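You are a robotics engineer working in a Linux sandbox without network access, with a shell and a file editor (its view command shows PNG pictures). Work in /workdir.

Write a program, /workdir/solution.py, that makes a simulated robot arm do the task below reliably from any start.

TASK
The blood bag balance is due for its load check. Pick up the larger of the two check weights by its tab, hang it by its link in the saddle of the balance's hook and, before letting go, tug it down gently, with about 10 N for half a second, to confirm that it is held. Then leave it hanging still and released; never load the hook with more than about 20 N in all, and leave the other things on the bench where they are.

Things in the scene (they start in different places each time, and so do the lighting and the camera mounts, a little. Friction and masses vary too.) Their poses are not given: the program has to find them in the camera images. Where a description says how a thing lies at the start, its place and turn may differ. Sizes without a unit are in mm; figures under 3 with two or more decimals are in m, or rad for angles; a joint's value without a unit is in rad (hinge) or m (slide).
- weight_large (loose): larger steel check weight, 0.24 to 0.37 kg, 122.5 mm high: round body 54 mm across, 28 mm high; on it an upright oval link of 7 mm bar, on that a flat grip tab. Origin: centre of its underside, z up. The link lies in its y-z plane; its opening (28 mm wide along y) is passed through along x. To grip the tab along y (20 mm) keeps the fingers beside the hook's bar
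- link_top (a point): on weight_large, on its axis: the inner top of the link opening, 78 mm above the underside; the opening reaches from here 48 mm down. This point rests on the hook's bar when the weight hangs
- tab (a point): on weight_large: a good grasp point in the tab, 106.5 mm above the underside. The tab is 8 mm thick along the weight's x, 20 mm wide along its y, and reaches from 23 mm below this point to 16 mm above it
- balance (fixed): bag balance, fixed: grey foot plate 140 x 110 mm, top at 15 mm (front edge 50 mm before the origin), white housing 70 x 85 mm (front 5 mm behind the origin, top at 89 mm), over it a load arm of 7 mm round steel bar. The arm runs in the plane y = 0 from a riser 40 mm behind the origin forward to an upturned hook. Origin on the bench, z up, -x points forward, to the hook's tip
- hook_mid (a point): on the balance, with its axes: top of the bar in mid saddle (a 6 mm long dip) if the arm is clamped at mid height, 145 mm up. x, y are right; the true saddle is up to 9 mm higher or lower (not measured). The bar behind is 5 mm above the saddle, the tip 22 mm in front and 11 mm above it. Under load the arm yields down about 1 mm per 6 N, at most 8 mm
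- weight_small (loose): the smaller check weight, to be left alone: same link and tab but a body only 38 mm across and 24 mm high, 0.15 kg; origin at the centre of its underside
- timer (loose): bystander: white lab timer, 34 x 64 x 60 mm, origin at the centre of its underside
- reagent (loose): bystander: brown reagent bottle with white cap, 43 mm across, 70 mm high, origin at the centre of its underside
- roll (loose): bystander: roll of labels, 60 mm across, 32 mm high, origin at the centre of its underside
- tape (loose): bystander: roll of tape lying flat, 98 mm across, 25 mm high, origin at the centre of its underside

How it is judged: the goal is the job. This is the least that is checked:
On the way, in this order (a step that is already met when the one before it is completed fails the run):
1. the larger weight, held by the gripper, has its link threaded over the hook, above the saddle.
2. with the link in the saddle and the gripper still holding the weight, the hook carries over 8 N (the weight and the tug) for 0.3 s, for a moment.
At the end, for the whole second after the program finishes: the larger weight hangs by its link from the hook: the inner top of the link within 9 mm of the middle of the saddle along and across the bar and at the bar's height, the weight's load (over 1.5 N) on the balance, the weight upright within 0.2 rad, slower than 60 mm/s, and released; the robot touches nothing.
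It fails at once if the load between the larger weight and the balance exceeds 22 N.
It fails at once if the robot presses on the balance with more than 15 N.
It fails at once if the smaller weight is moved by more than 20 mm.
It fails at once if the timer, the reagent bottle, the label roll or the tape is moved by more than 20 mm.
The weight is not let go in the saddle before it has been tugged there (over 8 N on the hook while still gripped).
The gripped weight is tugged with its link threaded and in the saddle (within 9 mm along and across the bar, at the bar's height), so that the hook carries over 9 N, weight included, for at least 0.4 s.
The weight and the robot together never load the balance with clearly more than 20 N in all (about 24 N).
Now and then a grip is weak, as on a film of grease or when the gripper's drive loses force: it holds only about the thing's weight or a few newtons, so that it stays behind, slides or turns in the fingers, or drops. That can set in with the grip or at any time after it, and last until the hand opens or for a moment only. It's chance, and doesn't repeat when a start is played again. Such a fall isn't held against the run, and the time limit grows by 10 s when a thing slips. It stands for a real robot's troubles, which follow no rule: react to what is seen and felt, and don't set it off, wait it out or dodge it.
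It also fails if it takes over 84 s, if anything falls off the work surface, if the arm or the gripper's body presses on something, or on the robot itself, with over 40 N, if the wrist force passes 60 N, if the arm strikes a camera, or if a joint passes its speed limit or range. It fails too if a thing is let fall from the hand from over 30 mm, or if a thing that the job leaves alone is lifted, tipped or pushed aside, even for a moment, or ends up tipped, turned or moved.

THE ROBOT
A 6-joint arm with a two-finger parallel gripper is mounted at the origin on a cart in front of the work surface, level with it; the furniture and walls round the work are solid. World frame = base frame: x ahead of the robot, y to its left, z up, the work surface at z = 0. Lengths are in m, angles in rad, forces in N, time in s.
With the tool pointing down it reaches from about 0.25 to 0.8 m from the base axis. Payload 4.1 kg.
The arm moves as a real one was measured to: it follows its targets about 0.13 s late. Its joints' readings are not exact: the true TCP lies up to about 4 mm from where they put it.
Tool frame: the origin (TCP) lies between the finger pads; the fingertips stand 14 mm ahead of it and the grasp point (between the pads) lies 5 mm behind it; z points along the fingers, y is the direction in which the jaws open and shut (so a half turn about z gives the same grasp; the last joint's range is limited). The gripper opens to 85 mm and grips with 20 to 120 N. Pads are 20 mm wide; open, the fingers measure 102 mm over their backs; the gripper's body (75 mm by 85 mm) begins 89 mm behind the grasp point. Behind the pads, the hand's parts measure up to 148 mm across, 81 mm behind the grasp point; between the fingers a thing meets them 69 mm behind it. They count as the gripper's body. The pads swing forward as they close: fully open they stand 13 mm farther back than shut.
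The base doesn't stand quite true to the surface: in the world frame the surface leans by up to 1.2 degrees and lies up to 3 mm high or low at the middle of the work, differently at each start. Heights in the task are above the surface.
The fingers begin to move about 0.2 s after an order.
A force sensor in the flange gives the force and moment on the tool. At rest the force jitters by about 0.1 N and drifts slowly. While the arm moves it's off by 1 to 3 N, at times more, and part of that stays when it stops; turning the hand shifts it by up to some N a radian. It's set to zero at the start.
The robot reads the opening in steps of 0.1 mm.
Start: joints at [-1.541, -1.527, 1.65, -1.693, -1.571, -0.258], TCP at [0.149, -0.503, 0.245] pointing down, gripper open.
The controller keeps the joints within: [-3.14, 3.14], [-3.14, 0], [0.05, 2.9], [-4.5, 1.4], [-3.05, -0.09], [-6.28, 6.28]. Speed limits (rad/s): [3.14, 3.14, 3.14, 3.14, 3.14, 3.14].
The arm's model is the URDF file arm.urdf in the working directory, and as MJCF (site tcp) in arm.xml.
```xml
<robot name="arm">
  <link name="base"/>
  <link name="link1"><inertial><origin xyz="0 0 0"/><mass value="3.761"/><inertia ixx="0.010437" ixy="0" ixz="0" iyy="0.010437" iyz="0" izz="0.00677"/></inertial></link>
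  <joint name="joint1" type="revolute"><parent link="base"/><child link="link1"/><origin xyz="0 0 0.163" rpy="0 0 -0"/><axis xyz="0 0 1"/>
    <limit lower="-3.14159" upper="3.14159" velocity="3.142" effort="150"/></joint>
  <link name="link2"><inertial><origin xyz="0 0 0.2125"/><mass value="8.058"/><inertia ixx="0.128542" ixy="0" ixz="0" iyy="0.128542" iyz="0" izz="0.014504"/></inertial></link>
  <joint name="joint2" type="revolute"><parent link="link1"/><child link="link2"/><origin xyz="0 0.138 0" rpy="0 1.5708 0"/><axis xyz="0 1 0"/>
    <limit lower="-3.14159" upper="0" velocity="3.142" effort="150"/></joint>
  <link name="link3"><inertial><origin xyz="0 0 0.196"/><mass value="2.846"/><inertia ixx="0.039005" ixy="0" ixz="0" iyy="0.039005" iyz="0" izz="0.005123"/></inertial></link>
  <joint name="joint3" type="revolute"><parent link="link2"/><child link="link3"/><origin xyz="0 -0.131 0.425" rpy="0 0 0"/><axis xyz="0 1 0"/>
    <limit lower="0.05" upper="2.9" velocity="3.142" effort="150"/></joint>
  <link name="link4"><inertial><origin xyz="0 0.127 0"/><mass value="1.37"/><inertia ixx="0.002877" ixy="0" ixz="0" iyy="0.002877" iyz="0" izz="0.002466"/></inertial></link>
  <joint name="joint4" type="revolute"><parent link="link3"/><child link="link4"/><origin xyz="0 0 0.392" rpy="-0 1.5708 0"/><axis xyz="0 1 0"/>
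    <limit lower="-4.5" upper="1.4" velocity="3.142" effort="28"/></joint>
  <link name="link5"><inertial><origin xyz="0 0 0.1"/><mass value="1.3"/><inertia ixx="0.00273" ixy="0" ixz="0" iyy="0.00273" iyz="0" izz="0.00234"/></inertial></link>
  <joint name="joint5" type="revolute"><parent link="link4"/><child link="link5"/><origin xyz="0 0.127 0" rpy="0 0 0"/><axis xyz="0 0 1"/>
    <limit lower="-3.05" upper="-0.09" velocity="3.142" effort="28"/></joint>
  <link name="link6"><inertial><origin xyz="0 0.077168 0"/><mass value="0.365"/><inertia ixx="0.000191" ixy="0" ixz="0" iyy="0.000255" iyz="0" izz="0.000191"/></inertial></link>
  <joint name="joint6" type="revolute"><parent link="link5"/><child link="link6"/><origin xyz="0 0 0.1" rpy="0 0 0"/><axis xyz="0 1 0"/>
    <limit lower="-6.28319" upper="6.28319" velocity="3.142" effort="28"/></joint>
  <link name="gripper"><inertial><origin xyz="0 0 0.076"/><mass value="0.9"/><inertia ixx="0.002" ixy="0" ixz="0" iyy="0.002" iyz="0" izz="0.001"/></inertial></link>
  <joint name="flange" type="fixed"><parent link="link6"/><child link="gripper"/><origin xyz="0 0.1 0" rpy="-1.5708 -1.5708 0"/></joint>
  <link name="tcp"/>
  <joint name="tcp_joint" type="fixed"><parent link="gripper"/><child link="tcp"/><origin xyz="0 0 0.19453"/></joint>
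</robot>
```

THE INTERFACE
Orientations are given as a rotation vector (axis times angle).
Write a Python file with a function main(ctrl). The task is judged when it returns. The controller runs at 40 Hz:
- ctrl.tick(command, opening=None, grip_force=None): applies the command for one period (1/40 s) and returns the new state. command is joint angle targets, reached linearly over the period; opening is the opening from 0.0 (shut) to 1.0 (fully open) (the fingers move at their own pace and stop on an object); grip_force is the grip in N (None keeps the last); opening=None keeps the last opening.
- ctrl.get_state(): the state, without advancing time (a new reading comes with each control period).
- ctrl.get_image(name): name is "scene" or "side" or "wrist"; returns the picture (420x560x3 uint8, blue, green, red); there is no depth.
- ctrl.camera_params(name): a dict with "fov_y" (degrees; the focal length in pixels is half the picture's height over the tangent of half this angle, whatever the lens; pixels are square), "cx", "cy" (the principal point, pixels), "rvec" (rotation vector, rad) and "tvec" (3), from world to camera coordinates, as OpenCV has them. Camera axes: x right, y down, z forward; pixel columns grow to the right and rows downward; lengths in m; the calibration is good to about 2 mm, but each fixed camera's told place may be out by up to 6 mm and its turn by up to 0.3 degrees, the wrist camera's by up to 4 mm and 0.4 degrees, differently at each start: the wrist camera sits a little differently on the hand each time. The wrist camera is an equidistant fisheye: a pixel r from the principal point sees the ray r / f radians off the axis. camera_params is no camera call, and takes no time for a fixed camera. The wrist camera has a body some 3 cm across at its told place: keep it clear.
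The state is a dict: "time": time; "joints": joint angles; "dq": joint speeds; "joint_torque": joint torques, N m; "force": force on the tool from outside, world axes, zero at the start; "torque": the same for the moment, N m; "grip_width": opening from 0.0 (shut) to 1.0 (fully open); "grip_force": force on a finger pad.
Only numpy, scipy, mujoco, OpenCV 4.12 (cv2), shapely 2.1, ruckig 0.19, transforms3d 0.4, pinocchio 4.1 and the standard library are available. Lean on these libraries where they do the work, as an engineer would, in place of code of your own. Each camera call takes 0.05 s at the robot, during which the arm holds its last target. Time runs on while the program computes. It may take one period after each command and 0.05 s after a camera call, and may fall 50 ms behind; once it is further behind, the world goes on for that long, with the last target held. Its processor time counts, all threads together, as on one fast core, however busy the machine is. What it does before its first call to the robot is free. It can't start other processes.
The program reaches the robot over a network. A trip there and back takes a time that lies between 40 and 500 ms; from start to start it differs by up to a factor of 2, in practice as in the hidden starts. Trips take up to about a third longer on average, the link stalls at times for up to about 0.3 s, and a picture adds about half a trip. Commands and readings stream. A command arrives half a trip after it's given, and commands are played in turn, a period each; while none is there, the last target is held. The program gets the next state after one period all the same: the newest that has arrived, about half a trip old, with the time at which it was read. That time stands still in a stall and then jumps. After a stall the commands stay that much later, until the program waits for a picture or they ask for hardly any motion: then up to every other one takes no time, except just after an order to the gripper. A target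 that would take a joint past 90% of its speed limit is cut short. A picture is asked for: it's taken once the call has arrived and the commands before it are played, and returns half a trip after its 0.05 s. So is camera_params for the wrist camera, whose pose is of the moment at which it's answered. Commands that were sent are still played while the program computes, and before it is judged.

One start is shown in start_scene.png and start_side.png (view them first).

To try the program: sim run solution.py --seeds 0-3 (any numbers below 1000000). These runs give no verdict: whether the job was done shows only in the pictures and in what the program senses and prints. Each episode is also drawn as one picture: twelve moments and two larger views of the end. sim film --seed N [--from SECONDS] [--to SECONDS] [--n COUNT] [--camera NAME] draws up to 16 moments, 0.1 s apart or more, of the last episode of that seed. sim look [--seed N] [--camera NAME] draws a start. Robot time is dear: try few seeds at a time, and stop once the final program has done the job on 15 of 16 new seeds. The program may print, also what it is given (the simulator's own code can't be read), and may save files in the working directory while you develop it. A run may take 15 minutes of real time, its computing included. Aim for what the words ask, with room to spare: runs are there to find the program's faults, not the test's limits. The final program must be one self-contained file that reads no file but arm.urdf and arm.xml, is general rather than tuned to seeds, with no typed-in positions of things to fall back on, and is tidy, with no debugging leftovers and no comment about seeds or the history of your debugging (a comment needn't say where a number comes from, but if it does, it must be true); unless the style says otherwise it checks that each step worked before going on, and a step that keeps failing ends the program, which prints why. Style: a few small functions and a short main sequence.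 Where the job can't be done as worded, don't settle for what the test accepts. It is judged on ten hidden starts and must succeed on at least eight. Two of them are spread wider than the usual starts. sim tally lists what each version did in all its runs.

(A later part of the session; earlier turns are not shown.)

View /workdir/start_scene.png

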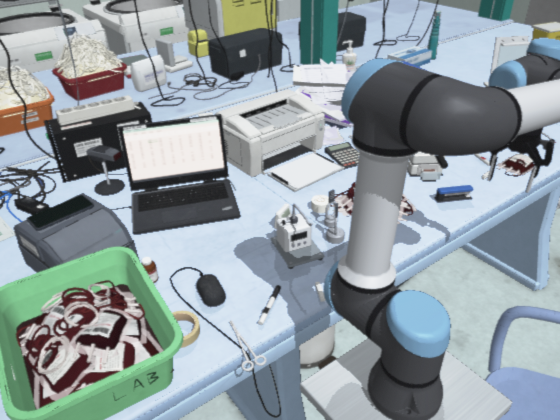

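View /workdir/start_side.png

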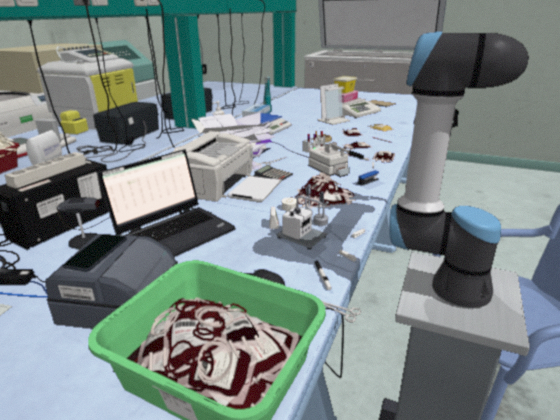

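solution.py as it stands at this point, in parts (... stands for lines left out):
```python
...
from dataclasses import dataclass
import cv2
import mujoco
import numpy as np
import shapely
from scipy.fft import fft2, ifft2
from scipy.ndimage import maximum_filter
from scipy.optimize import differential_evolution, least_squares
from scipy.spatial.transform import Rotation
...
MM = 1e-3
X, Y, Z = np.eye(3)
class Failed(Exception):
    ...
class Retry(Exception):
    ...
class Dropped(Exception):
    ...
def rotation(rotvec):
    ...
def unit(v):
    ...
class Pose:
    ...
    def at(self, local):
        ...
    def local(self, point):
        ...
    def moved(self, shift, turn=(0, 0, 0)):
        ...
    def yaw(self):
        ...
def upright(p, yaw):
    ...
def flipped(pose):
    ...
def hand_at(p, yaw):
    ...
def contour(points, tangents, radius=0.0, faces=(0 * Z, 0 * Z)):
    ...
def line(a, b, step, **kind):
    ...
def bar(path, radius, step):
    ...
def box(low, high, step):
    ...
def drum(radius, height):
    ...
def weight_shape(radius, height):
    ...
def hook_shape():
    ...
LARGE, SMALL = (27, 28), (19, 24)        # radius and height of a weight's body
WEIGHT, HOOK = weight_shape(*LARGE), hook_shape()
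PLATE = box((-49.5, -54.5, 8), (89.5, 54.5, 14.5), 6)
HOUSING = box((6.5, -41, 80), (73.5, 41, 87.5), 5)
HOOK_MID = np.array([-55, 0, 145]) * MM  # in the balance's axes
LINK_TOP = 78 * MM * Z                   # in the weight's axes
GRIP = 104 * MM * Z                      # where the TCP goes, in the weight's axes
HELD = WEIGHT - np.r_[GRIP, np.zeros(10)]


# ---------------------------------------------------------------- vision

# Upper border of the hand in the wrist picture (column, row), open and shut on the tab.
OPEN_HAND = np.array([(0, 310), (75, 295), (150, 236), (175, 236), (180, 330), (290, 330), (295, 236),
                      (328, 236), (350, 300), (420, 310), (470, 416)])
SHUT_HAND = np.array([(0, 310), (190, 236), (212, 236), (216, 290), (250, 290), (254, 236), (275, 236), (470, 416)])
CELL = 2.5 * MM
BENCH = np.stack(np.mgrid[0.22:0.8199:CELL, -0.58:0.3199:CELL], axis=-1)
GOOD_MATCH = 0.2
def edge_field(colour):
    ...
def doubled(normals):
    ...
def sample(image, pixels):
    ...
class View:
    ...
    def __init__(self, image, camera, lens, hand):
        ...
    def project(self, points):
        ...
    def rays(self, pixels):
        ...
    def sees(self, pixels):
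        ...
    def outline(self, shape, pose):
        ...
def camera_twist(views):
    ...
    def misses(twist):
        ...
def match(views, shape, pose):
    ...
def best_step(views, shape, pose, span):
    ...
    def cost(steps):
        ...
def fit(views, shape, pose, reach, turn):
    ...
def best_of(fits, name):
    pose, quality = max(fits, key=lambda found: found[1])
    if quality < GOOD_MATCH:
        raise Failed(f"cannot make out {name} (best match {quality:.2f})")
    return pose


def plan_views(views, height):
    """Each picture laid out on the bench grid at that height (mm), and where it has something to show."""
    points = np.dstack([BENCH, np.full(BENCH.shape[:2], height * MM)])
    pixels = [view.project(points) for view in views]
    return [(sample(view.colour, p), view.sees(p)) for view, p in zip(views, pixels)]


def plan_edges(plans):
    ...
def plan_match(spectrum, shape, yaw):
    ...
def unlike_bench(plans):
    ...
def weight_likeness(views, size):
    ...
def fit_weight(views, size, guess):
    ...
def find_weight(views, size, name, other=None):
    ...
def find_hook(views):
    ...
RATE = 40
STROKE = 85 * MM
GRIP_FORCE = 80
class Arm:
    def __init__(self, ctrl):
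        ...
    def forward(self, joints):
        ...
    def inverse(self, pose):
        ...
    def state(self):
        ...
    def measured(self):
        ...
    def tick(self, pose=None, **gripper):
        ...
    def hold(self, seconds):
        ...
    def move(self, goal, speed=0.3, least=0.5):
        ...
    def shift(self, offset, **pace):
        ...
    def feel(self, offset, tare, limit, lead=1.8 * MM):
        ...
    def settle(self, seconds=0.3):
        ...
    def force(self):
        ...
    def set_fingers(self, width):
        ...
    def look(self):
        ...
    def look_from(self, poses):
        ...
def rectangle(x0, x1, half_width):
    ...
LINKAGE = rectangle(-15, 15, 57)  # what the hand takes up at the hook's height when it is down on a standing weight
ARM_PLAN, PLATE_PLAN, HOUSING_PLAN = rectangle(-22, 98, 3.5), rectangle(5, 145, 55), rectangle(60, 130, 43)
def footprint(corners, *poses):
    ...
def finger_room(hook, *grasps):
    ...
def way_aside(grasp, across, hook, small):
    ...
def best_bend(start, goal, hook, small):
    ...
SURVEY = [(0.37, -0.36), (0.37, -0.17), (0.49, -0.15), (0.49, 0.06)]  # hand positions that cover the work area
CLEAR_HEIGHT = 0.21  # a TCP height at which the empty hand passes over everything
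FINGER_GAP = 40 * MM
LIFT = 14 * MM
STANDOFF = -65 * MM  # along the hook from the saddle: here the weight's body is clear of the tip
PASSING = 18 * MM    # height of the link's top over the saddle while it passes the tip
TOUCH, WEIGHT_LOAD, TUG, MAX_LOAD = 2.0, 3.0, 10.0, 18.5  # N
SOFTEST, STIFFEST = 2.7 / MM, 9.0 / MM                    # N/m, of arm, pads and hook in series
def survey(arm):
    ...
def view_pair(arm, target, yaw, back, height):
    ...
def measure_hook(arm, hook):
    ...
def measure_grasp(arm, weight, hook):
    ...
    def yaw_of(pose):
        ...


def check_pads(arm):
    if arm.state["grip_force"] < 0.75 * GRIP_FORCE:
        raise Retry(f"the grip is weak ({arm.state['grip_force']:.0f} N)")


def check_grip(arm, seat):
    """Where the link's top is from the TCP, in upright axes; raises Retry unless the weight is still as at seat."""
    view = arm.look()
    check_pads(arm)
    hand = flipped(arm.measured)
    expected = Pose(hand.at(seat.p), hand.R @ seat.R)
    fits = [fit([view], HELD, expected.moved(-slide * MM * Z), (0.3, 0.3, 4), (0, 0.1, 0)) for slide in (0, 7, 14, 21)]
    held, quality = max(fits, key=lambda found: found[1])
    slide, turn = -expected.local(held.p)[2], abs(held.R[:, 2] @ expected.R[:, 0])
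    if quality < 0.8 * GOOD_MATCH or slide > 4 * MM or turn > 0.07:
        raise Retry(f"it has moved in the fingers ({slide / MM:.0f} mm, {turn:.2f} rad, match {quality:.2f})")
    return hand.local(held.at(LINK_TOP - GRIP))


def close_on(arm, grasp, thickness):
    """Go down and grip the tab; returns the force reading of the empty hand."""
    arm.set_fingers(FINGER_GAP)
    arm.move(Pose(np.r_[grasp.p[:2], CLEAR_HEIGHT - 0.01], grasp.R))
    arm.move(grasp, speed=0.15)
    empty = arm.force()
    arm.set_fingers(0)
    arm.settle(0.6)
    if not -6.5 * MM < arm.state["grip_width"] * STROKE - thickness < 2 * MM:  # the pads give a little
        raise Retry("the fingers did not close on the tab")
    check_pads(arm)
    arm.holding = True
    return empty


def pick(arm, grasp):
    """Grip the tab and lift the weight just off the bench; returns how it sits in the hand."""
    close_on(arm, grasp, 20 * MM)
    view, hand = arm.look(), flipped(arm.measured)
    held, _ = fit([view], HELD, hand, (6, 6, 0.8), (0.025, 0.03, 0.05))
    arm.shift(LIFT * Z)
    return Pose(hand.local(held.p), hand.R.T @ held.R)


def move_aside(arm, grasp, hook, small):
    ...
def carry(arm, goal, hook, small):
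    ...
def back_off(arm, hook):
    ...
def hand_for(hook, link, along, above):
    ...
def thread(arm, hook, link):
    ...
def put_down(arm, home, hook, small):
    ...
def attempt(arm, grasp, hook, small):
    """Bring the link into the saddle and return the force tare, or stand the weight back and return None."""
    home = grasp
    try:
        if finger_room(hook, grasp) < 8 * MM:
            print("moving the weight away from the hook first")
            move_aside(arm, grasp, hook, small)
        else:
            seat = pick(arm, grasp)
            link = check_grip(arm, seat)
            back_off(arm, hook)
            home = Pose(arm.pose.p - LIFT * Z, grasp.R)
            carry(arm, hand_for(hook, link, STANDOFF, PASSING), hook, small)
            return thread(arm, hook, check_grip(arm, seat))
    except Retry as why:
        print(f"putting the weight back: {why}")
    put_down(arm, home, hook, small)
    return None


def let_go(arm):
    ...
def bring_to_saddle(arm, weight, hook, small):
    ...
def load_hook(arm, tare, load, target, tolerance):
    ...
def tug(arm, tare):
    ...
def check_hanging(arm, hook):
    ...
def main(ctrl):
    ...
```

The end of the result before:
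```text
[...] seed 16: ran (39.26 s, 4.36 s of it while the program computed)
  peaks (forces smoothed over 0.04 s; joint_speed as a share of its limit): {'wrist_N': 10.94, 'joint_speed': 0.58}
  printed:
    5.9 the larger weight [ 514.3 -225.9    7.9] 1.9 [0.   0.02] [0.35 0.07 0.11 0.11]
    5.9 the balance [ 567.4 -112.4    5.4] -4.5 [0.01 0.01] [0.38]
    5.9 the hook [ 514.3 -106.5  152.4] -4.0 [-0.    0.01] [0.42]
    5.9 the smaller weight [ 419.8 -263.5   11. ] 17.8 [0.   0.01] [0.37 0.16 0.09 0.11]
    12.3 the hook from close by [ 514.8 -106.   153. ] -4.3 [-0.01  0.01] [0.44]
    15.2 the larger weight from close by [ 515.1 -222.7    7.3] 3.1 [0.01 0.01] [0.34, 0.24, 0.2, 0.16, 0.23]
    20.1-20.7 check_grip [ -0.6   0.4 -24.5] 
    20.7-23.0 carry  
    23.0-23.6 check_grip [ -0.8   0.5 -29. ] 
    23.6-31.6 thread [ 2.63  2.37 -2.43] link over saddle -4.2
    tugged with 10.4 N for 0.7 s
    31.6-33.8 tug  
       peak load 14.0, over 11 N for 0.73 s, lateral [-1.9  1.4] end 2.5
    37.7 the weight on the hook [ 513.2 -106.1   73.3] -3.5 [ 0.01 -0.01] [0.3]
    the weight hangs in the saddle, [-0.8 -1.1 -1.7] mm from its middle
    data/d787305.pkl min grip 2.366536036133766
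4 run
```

```bash
cd /workdir; cat > ts.py <<'E'
import pickle,glob,sys,os
from solution import *
np.set_printoptions(suppress=True,linewidth=200)
FACE=[(4,y,z) for z in np.arange(-8,18.6,.5) for y in range(-5,6,2)]+[(x,y,18.5) for x in np.arange(-5,4,.3) for y in range(-5,6,2)]
FACE=np.array(FACE)*MM
def look(v,pose):
    e=sample(v.edges,v.project(pose.at(FACE))[None])[0]
    return unit((e-e.mean(0)).ravel())
ims=[]
for f in sorted(glob.glob('data/d7*.pkl')):
    o,lens,l=pickle.load(open(f,'rb'))
    R=rotation(lens['rvec']).T
    m=mujoco.MjModel.from_xml_path('arm.xml');d=mujoco.MjData(m);d.qpos[:]=l[0][2]['joints'];mujoco.mj_kinematics(m,d);P=Pose(d.site_xpos[0],d.site_xmat[0].reshape(3,3))
    mount=Pose(P.local(-R@lens['tvec']),P.R.T@R);ref=None;print(f)
    for im,cp,cR,hand in o:
        if len(hand)!=len(SHUT_HAND): ref=None;continue
        v=View(im,mount,lens,hand);g=flipped(Pose(0*Z,np.eye(3)))
        if '787274' in f: ims.append(cv2.resize(im[160:300,190:290],None,fx=3,fy=3,interpolation=cv2.INTER_CUBIC))
        if ref is None:
            seat,q=fit([v],HELD,g,(6,6,.8),(.025,.03,.05));ref=look(v,seat);print('  ref',(g.local(seat.p)*1e3).round(1),round(q,2));continue
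        S=np.arange(-3,26,.5);c=np.array([look(v,seat.moved(-s*MM*Z))@ref for s in S]);k=c.argmax()
        p,q=fit([v],HELD,seat.moved(-S[k]*MM*Z),(0,0,0),(0,.15,0))
        print('     slide',S[k],round(c[k],2),'next',round(c[abs(S-S[k])>2.5].max(),2),'at0',round(c[6],2),'pitch',round(p.R[:,2]@seat.R[:,0],3),round(q,2))
cv2.imwrite('m.png',np.vstack([np.hstack(ims[:5]),np.hstack(ims[5:10])]))
E
python ts.py
```

View /workdir/m.png

```text
data/d787250.pkl
  ref [-0.   2.7  0.5] 0.23
     slide 0.0 0.87 next 0.53 at0 0.87 pitch 0.003 0.24
     slide 0.0 0.86 next 0.47 at0 0.86 pitch -0.001 0.23
  ref [ 1.2  2.4 -0.5] 0.23
     slide 0.0 0.87 next 0.52 at0 0.87 pitch 0.003 0.23
     slide 0.0 0.83 next 0.53 at0 0.83 pitch -0.0 0.24
data/d787274.pkl
  ref [-3.6  5.  -0.3] 0.25
     slide 0.0 0.94 next 0.41 at0 0.94 pitch 0.004 0.24
     slide 0.0 0.94 next 0.47 at0 0.94 pitch 0.001 0.23
  ref [-3.5  4.8  0.7] 0.25
     slide 0.0 0.95 next 0.45 at0 0.95 pitch 0.001 0.24
     slide 0.0 0.92 next 0.48 at0 0.92 pitch 0.001 0.23
  ref [-3.3  5.   0.6] 0.25
     slide 0.0 0.95 next 0.47 at0 0.95 pitch 0.001 0.25
     slide 4.0 0.88 next 0.5 at0 0.38 pitch 0.002 0.22
  ref [-3.2  4.7  0.4] 0.25
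     slide 0.0 0.96 next 0.43 at0 0.96 pitch 0.003 0.25
data/d787282.pkl
  ref [0.1 1.2 0.2] 0.25
     slide 0.0 0.96 next 0.59 at0 0.96 pitch -0.006 0.26
     slide 0.0 0.97 next 0.59 at0 0.97 pitch -0.001 0.26
data/d787305.pkl
  ref [ 2.4 -1.4  0. ] 0.3
     slide 0.0 0.96 next 0.55 at0 0.96 pitch 0.002 0.29
     slide 0.0 0.79 next 0.36 at0 0.79 pitch -0.001 0.29
data/d787314.pkl
  ref [1.1 1.6 0. ] 0.32
     slide 0.0 0.93 next 0.36 at0 0.93 pitch -0.005 0.31
     slide 0.0 0.9 next 0.38 at0 0.9 pitch -0.005 0.33
data/d787325.pkl
  ref [-1.  -0.5 -0.6] 0.29
     slide 0.0 0.93 next 0.32 at0 0.93 pitch 0.001 0.28
     slide 0.0 0.9 next 0.33 at0 0.9 pitch 0.002 0.32
data/d787326.pkl
  ref [ 1.2  1.6 -0.6] 0.3
     slide 0.0 0.97 next 0.75 at0 0.97 pitch -0.006 0.3
     slide 0.0 0.97 next 0.73 at0 0.97 pitch 0.001 0.29
data/d787329.pkl
  ref [-0.3 -0.5 -0.7] 0.3
     slide 14.5 0.71 next 0.49 at0 0.32 pitch -0.006 0.28
  ref [-0.4 -0.3 -0.5] 0.33
     slide 0.0 0.95 next 0.62 at0 0.95 pitch -0.001 0.32
     slide 0.0 0.94 next 0.62 at0 0.94 pitch 0.001 0.31
data/d787344.pkl
  ref [-1.6 -0.9 -0.1] 0.26
     slide 0.0 0.98 next 0.59 at0 0.98 pitch -0.005 0.25
     slide 0.0 0.96 next 0.57 at0 0.96 pitch -0.006 0.28
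data/d787356.pkl
  ref [3.  0.1 0.6] 0.32
     slide 0.0 0.9 next 0.64 at0 0.9 pitch 0.001 0.32
     slide 0.0 0.91 next 0.69 at0 0.91 pitch 0.001 0.3
```

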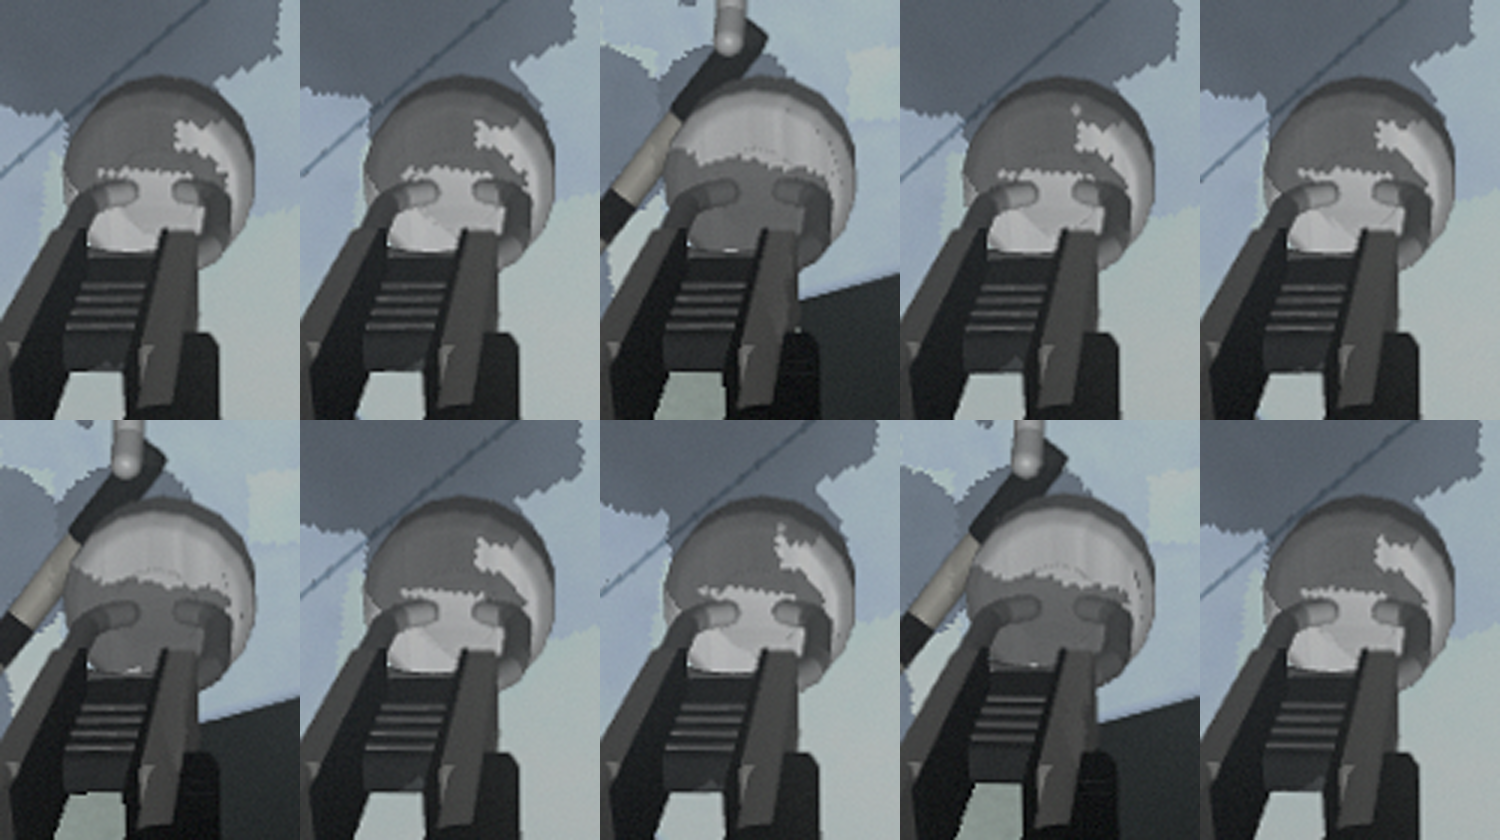

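```bash
cd /workdir; python - <<'E'
s=open('solution.py').read()
def between(a,b,new):
    global s
    i=s.index(a);j=s.index(b);s=s[:i]+new+s[j:]
def rep(a,b):
    global s
    assert a in s,a; s=s.replace(a,b)
rep('''HELD = WEIGHT - np.r_[GRIP, np.zeros(10)]
''','''HELD = WEIGHT - np.r_[GRIP, np.zeros(10)]  # the weight's outline about that point
TAB_FACE = MM * np.array([(x, y, z) for y in range(-5, 6, 2)  # what the camera sees of a held tab: front and top
                          for x, z in [(4, z / 2) for z in range(-16, 38)] + [(x / 3, 18.5) for x in range(-15, 12)]])
''')
rep('''def plan_views''','''def tab_pattern(view, held):
    """The edges on the ribbed tab, normalised so that the product of two patterns is their correlation."""
    edges = sample(view.edges, view.project(held.at(TAB_FACE))[None])[0]
    return unit((edges - edges.mean(0)).ravel())


def plan_views''')
between("def check_grip","def close_on",'''def check_grip(arm, seat, pattern):
    """Where the link's top is from the TCP, in upright axes; raises Retry unless the weight sits as when gripped."""
    view = arm.look()
    check_pads(arm)
    hand = flipped(arm.measured)
    gripped = Pose(hand.at(seat.p), hand.R @ seat.R)
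    slide = max(np.arange(-2, 25, 0.5), key=lambda mm: tab_pattern(view, gripped.moved(-mm * MM * Z)) @ pattern)
    held, quality = fit([view], HELD, gripped.moved(-slide * MM * Z), (0, 0, 0), (0, 0.2, 0))
    turn = abs(held.R[:, 2] @ gripped.R[:, 0])
    if slide > 3 or turn > 0.06 or quality < 0.7 * GOOD_MATCH:
        raise Retry(f"it has moved in the fingers ({slide:.0f} mm, {turn:.2f} rad, match {quality:.2f})")
    return hand.local(held.at(LINK_TOP - GRIP))


''')
rep("hand, (6, 6, 0.8)","hand, (7, 7, 0.5)")
rep("return Pose(hand.local(held.p), hand.R.T @ held.R)","return Pose(hand.local(held.p), hand.R.T @ held.R), tab_pattern(view, held)")
rep("returns how it sits in the hand.","returns how it sits and looks in the hand.")
rep("seat = pick(arm","seat, pattern = pick(arm")
s=s.replace("check_grip(arm, seat))","check_grip(arm, seat, pattern))").replace("check_grip(arm, seat)\n","check_grip(arm, seat, pattern)\n")
open('solution.py','w').write(s)
E
cat > droptail.py <<'E'
_n=[0]
def HOOKFN(arm,g):
    if PHASE[0]=='carry':
        _n[0]+=1
        if _n[0]==DROP_AT: print('harness opens',arm.state['time']); return dict(opening=0.33)
        if _n[0]==DROP_AT+12: return dict(opening=0.0)
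    return g
E
(cat solution.py devtail.py droptail.py; echo DROP_AT=80) > dev.py; sim run dev.py --seeds 15-17 | grep -v picture
```

```text
seed 15: ran (29.34 s, 4.4 s of it while the program computed)
  peaks (forces smoothed over 0.04 s; joint_speed as a share of its limit): {'wrist_N': 5.84, 'joint_speed': 0.57}
  printed:
    6.1 the larger weight [ 393.2 -265.3   -3.7] 49.6 [-0.01 -0.02] [0.43 0.12 0.12 0.06]
    6.1 the balance [496.8  -3.8   1.7] -15.6 [-0.01 -0.02] [0.38]
    6.1 the hook [442.6   9.5 152. ] -15.8 [-0.01 -0.02] [0.42]
    6.1 the smaller weight [ 493.4 -258.6    0.8] 32.3 [-0.01 -0.02] [0.41 0.12 0.12 0.04]
    11.7 the hook from close by [443.4   8.8 151.8] -15.7 [-0.02 -0.01] [0.39]
    14.4 the larger weight from close by [ 394.  -266.2   -3.1] 50.7 [-0.01 -0.02] [0.38, 0.23, 0.23, 0.15, 0.2]
    19.1-19.8 check_grip [ -1.8   4.6 -25.6] 
    harness opens 21.7417
    the weight fell from the fingers
    26.6 the fallen weight [554.1  15.2  -5.5] 71.5 [0.03 0.02] [0.07 0.05 0.11 0.14]
    stopped: cannot make out the fallen weight (best match 0.14)
    data/d787274.pkl min grip 0.0
seed 16: ran (41.52 s, 5.08 s of it while the program computed)
  peaks (forces smoothed over 0.04 s; joint_speed as a share of its limit): {'wrist_N': 4.86, 'joint_speed': 0.58}
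  printed:
    5.9 the larger weight [ 514.3 -225.9    7.9] 1.9 [0.   0.02] [0.35 0.07 0.11 0.11]
    5.9 the balance [ 567.4 -112.4    5.4] -4.5 [0.01 0.01] [0.38]
    5.9 the hook [ 514.3 -106.5  152.4] -4.0 [-0.    0.01] [0.42]
    5.9 the smaller weight [ 419.8 -263.5   11. ] 17.8 [0.   0.01] [0.37 0.16 0.09 0.11]
    11.7 the hook from close by [ 514.7 -106.   153. ] -4.5 [-0.01  0.01] [0.44]
    14.5 the larger weight from close by [ 515.  -222.7    7.2] 3.2 [0.01 0.01] [0.35, 0.24, 0.2, 0.16, 0.23]
    putting the weight back: the grip is weak (27 N)
    20.0-20.9 put_down  
    25.3 the larger weight from close by [ 514.9 -219.     6.7] 2.0 [0.01 0.01] [0.35, 0.25, 0.2, 0.17, 0.24]
    30.1-30.7 check_grip [ -1.2   0.5 -25.5] 
    harness opens 32.7167
    30.7-32.8 carry  
    putting the weight back: the grip is weak (0 N)
    the weight fell from the fingers
    38.6 the fallen weight [ 602.2 -375.9   -7.8] 31.4 [-0.03 -0.  ] [0.13 0.12 0.13 0.1 ]
    stopped: cannot make out the fallen weight (best match 0.13)
    data/d787305.pkl min grip 0.0
seed 17: ran (55.95 s, 4.66 s of it while the program computed)
  peaks (forces smoothed over 0.04 s; joint_speed as a share of its limit): {'wrist_N': 10.48, 'joint_speed': 0.57}
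  printed:
    6.3 the larger weight [ 471.3 -270.6    2.7] 62.6 [ 0.   -0.01] [0.06 0.42 0.14 0.07]
    6.3 the balance [587.7  42.5   4.8] 7.2 [-0.   -0.01] [0.37]
    6.3 the hook [533.2  33.5 142.2] 6.6 [-0.02 -0.02] [0.47]
    6.3 the smaller weight [ 426.3 -334.     4.4] 28.9 [-0.01 -0.01] [0.4  0.06 0.14 0.09]
    12.1 the hook from close by [533.8  33.9 142.9] 7.3 [-0.01 -0.02] [0.45]
    15.0 the larger weight from close by [ 472.3 -269.6    1.6] 62.6 [-0.01 -0.02] [0.39, 0.28, 0.23, 0.17, 0.23]
    19.8-20.5 check_grip [  2.7   1.  -26.2] 
    harness opens 22.45
    the weight fell from the fingers
    27.4 the fallen weight [452.8 -24.5   5.5] 29.9 [ 0.   -0.01] [0.37 0.12 0.09 0.09]
    31.4 the larger weight from close by [453.3 -24.6   5.6] 26.7 [-0.   -0.01] [0.39, 0.27, 0.19, 0.15, 0.31]
    36.0-36.6 check_grip [  2.2   1.3 -26.3] 
    36.6-37.8 carry  
    37.8-38.4 check_grip [  2.2   1.3 -26.3] 
    38.4-46.4 thread [-1.43 -1.67 -2.35] link over saddle -0.7
    tugged with 9.5 N for 0.8 s
    46.4-50.4 tug  
       peak load 13.0, over 11 N for 0.77 s, lateral [-1.8  1.3] end 3.2
    54.5 the weight on the hook [532.1  34.2  63.2] 9.9 [ 0.   -0.01] [0.33]
    the weight hangs in the saddle, [-1.4 -0.4 -1.7] mm from its middle
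    data/d787367.pkl min grip 0.0
3 run
```

```bash
cd /workdir; python -c "
import pickle,cv2,numpy as np
cv2.imwrite('m.png',np.vstack([np.hstack([cv2.resize(v[0][:300],None,fx=1.6,fy=1.6,interpolation=cv2.INTER_CUBIC) for v in pickle.load(open(f'data/d{f}.pkl','rb'))[0][-2:]]) for f in (787274,787305)]))"; sim film --seed 15 --from 21.7 --to 23.3 --n 16 --camera wrist; cp pics/$(ls -t pics | head -1) m2.png
```

View /workdir/m.png

View /workdir/m2.png

```text
picture: /workdir/pics/part_2_15.png
```

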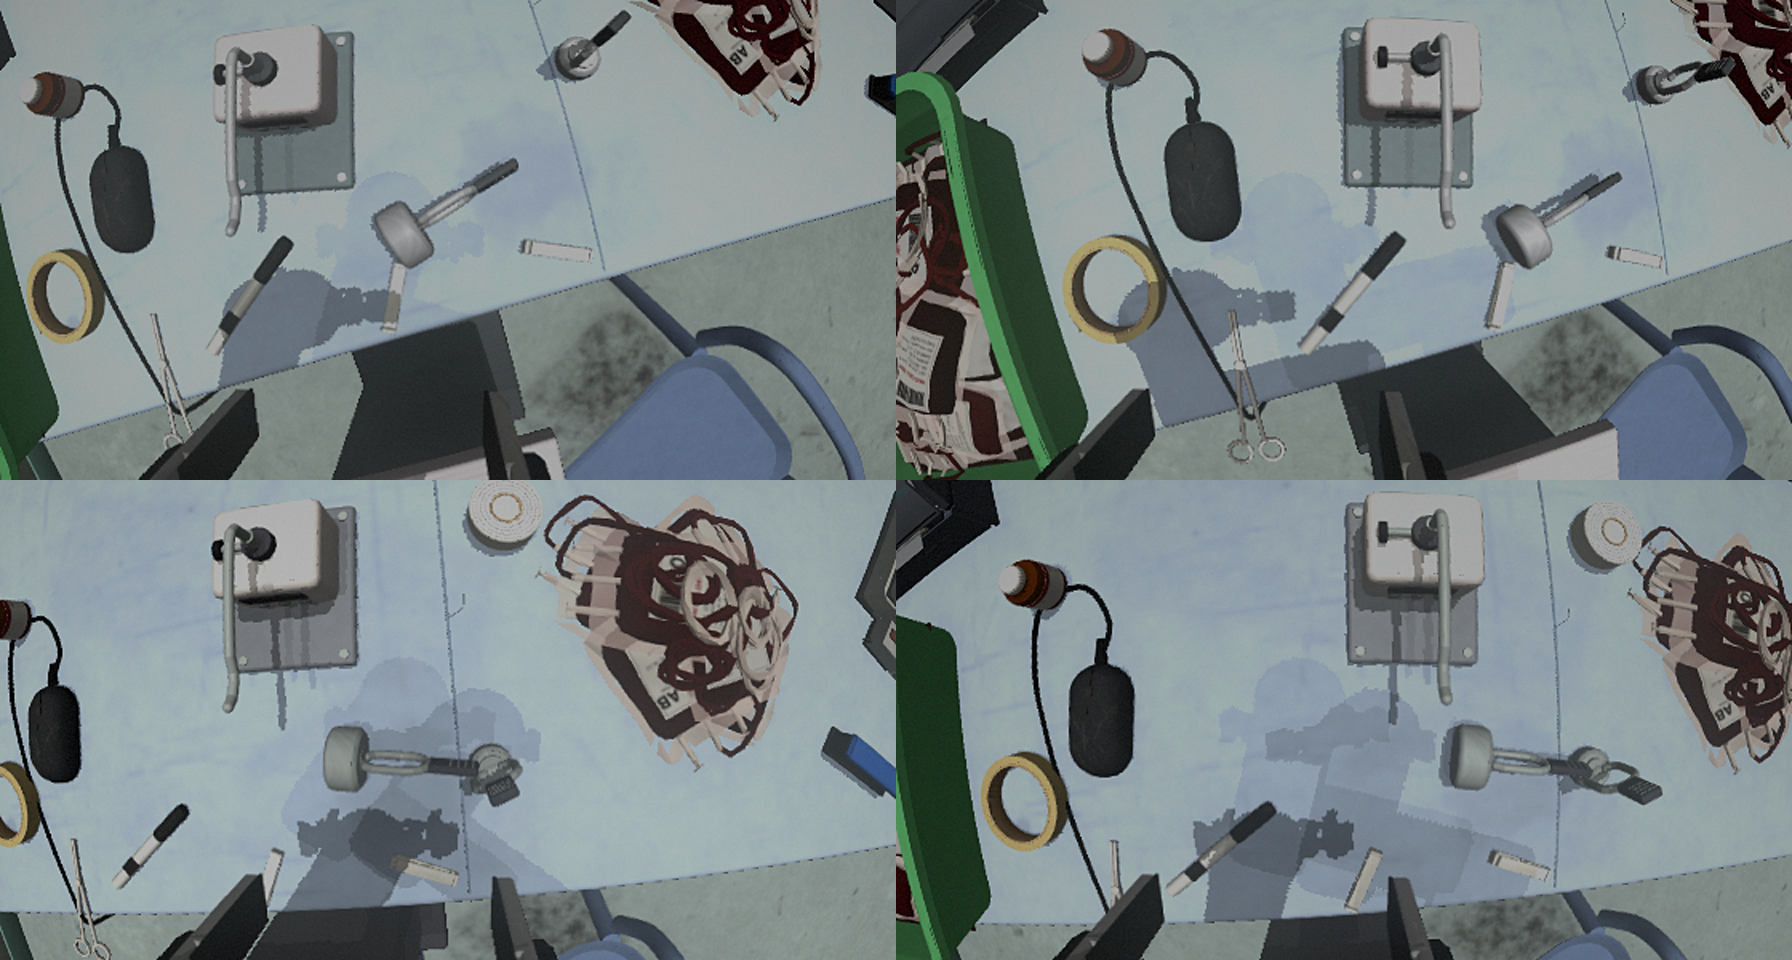

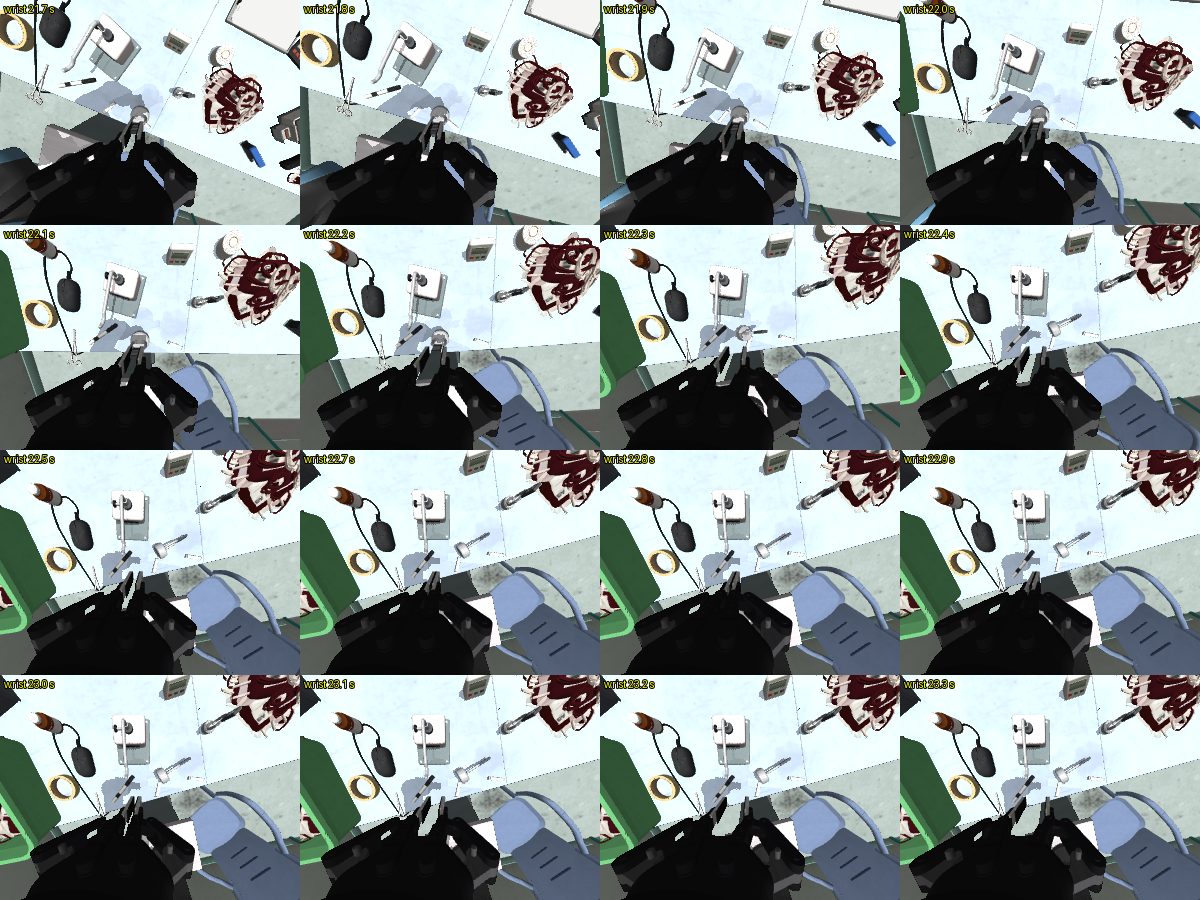

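```bash
cd /workdir; sed -i 's/opening=0.33/opening=0.232/; s/DROP_AT+12/DROP_AT+20/' droptail.py; (cat solution.py devtail.py droptail.py; echo DROP_AT=62) > dev.py; sim run dev.py --seeds 15-18 | grep -v -e picture -e "^    [56]\.. the"
```

```text
seed 15: ran (41.85 s, 3.88 s of it while the program computed)
  peaks (forces smoothed over 0.04 s; joint_speed as a share of its limit): {'wrist_N': 9.33, 'joint_speed': 0.57}
  printed:
    12.4 the hook from close by [443.8   8.6 152.3] -15.6 [-0.01 -0.01] [0.4]
    15.1 the larger weight from close by [ 393.9 -266.2   -3.1] 51.1 [-0.01 -0.02] [0.38, 0.23, 0.13, 0.14, 0.2]
    19.8-20.5 check_grip [ -1.7   4.7 -26. ] 
    harness opens 22.0417
    20.5-23.8 carry  
    23.8-24.4 check_grip [ -1.8   4.7 -26. ] 
    24.4-32.2 thread [-2.72 -0.1  -2.49] link over saddle -1.5
    tugged with 9.5 N for 1.0 s
    32.2-36.2 tug  
       peak load 12.6, over 11 N for 0.95 s, lateral [-1.6  1.5] end 3.3
    40.4 the weight on the hook [443.8  11.   73.2] -14.9 [-0.01 -0.04] [0.31]
    the weight hangs in the saddle, [-0.2 -0.8 -1.1] mm from its middle
    data/d787274.pkl min grip 3.7307624146342278
seed 16: ran (37.44 s, 3.53 s of it while the program computed)
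  peaks (forces smoothed over 0.04 s; joint_speed as a share of its limit): {'wrist_N': 11.23, 'joint_speed': 0.58}
  printed:
    11.8 the hook from close by [ 514.8 -106.1  153.1] -4.4 [-0.01  0.01] [0.44]
    14.7 the larger weight from close by [ 515.2 -222.5    7.7] 3.2 [0.01 0.01] [0.35, 0.24, 0.2, 0.16, 0.23]
    19.7-20.3 check_grip [ -0.9   0.6 -25.5] 
    harness opens 21.8167
    20.3-22.4 carry  
    22.4-23.0 check_grip [ -0.6   0.6 -25.5] 
    23.0-29.9 thread [ 2.58  2.22 -2.37] link over saddle -0.4
    tugged with 11.1 N for 0.7 s
    29.9-32.1 tug  
       peak load 14.3, over 11 N for 0.68 s, lateral [-2.3  1. ] end 2.8
    36.0 the weight on the hook [ 513.2 -105.6   74. ] -4.1 [ 0.01 -0.01] [0.3]
    the weight hangs in the saddle, [-1.1 -0.4 -1.1] mm from its middle
    data/d787305.pkl min grip 0.8904198557138443
seed 17: ran (42.18 s, 3.82 s of it while the program computed)
  peaks (forces smoothed over 0.04 s; joint_speed as a share of its limit): {'wrist_N': 9.96, 'joint_speed': 0.57}
  printed:
    12.7 the hook from close by [533.8  33.9 143.1] 7.1 [-0.01 -0.02] [0.45]
    15.6 the larger weight from close by [ 472.2 -269.8    1.5] 63.4 [-0.01 -0.02] [0.39, 0.28, 0.24, 0.17, 0.26]
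    20.4-21.0 check_grip [  2.    1.5 -25.6] 
    harness opens 22.5583
    21.0-23.9 carry  
    23.9-24.5 check_grip [  1.9   1.5 -25.6] 
    24.5-32.7 thread [-2.16 -1.93 -2.43] link over saddle -0.9
    tugged with 9.7 N for 0.8 s
    32.7-36.7 tug  
       peak load 13.3, over 11 N for 0.77 s, lateral [-1.6  1.4] end 3.2
    40.7 the weight on the hook [533.   34.7  63.8] 7.7 [ 0.01 -0.03] [0.33]
    the weight hangs in the saddle, [-0.5 -1.4 -1.3] mm from its middle
    data/d787367.pkl min grip 0.168018308468163
seed 18: ran (52.01 s, 3.67 s of it while the program computed)
  peaks (forces smoothed over 0.04 s; joint_speed as a share of its limit): {'wrist_N': 10.88, 'joint_speed': 0.58}
  printed:
    12.2 the hook from close by [582.1  79.7 153.2] -14.3 [-0.03  0.  ] [0.43]
    15.5 the larger weight from close by [ 528.3 -106.2    5.8] 56.5 [-0.03 -0.  ] [0.41, 0.24, 0.17, 0.14, 0.22]
    putting the weight back: the grip is weak (21 N)
    21.0-22.0 put_down  
    26.6 the larger weight from close by [ 527.  -105.4    5.6] 54.1 [-0.03  0.  ] [0.4, 0.23, 0.18, 0.16, 0.22]
    31.7-32.5 check_grip [  1.8  -1.7 -25.9] 
    harness opens 33.9667
    32.5-35.2 carry  
    35.2-35.9 check_grip [  1.9  -1.7 -25.9] 
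    35.9-44.1 thread [-0.06 -2.44 -2.72] link over saddle -0.7
    tugged with 10.6 N for 0.7 s
    44.1-46.4 tug  
       peak load 14.0, over 11 N for 0.75 s, lateral [-2.3  0.7] end 1.9
    50.6 the weight on the hook [582.2  79.4  74. ] -12.4 [-0.01 -0.  ] [0.26]
    the weight hangs in the saddle, [-0.6 -0.5 -1.2] mm from its middle
    data/d787309.pkl min grip 5.305558070069765
4 run
```

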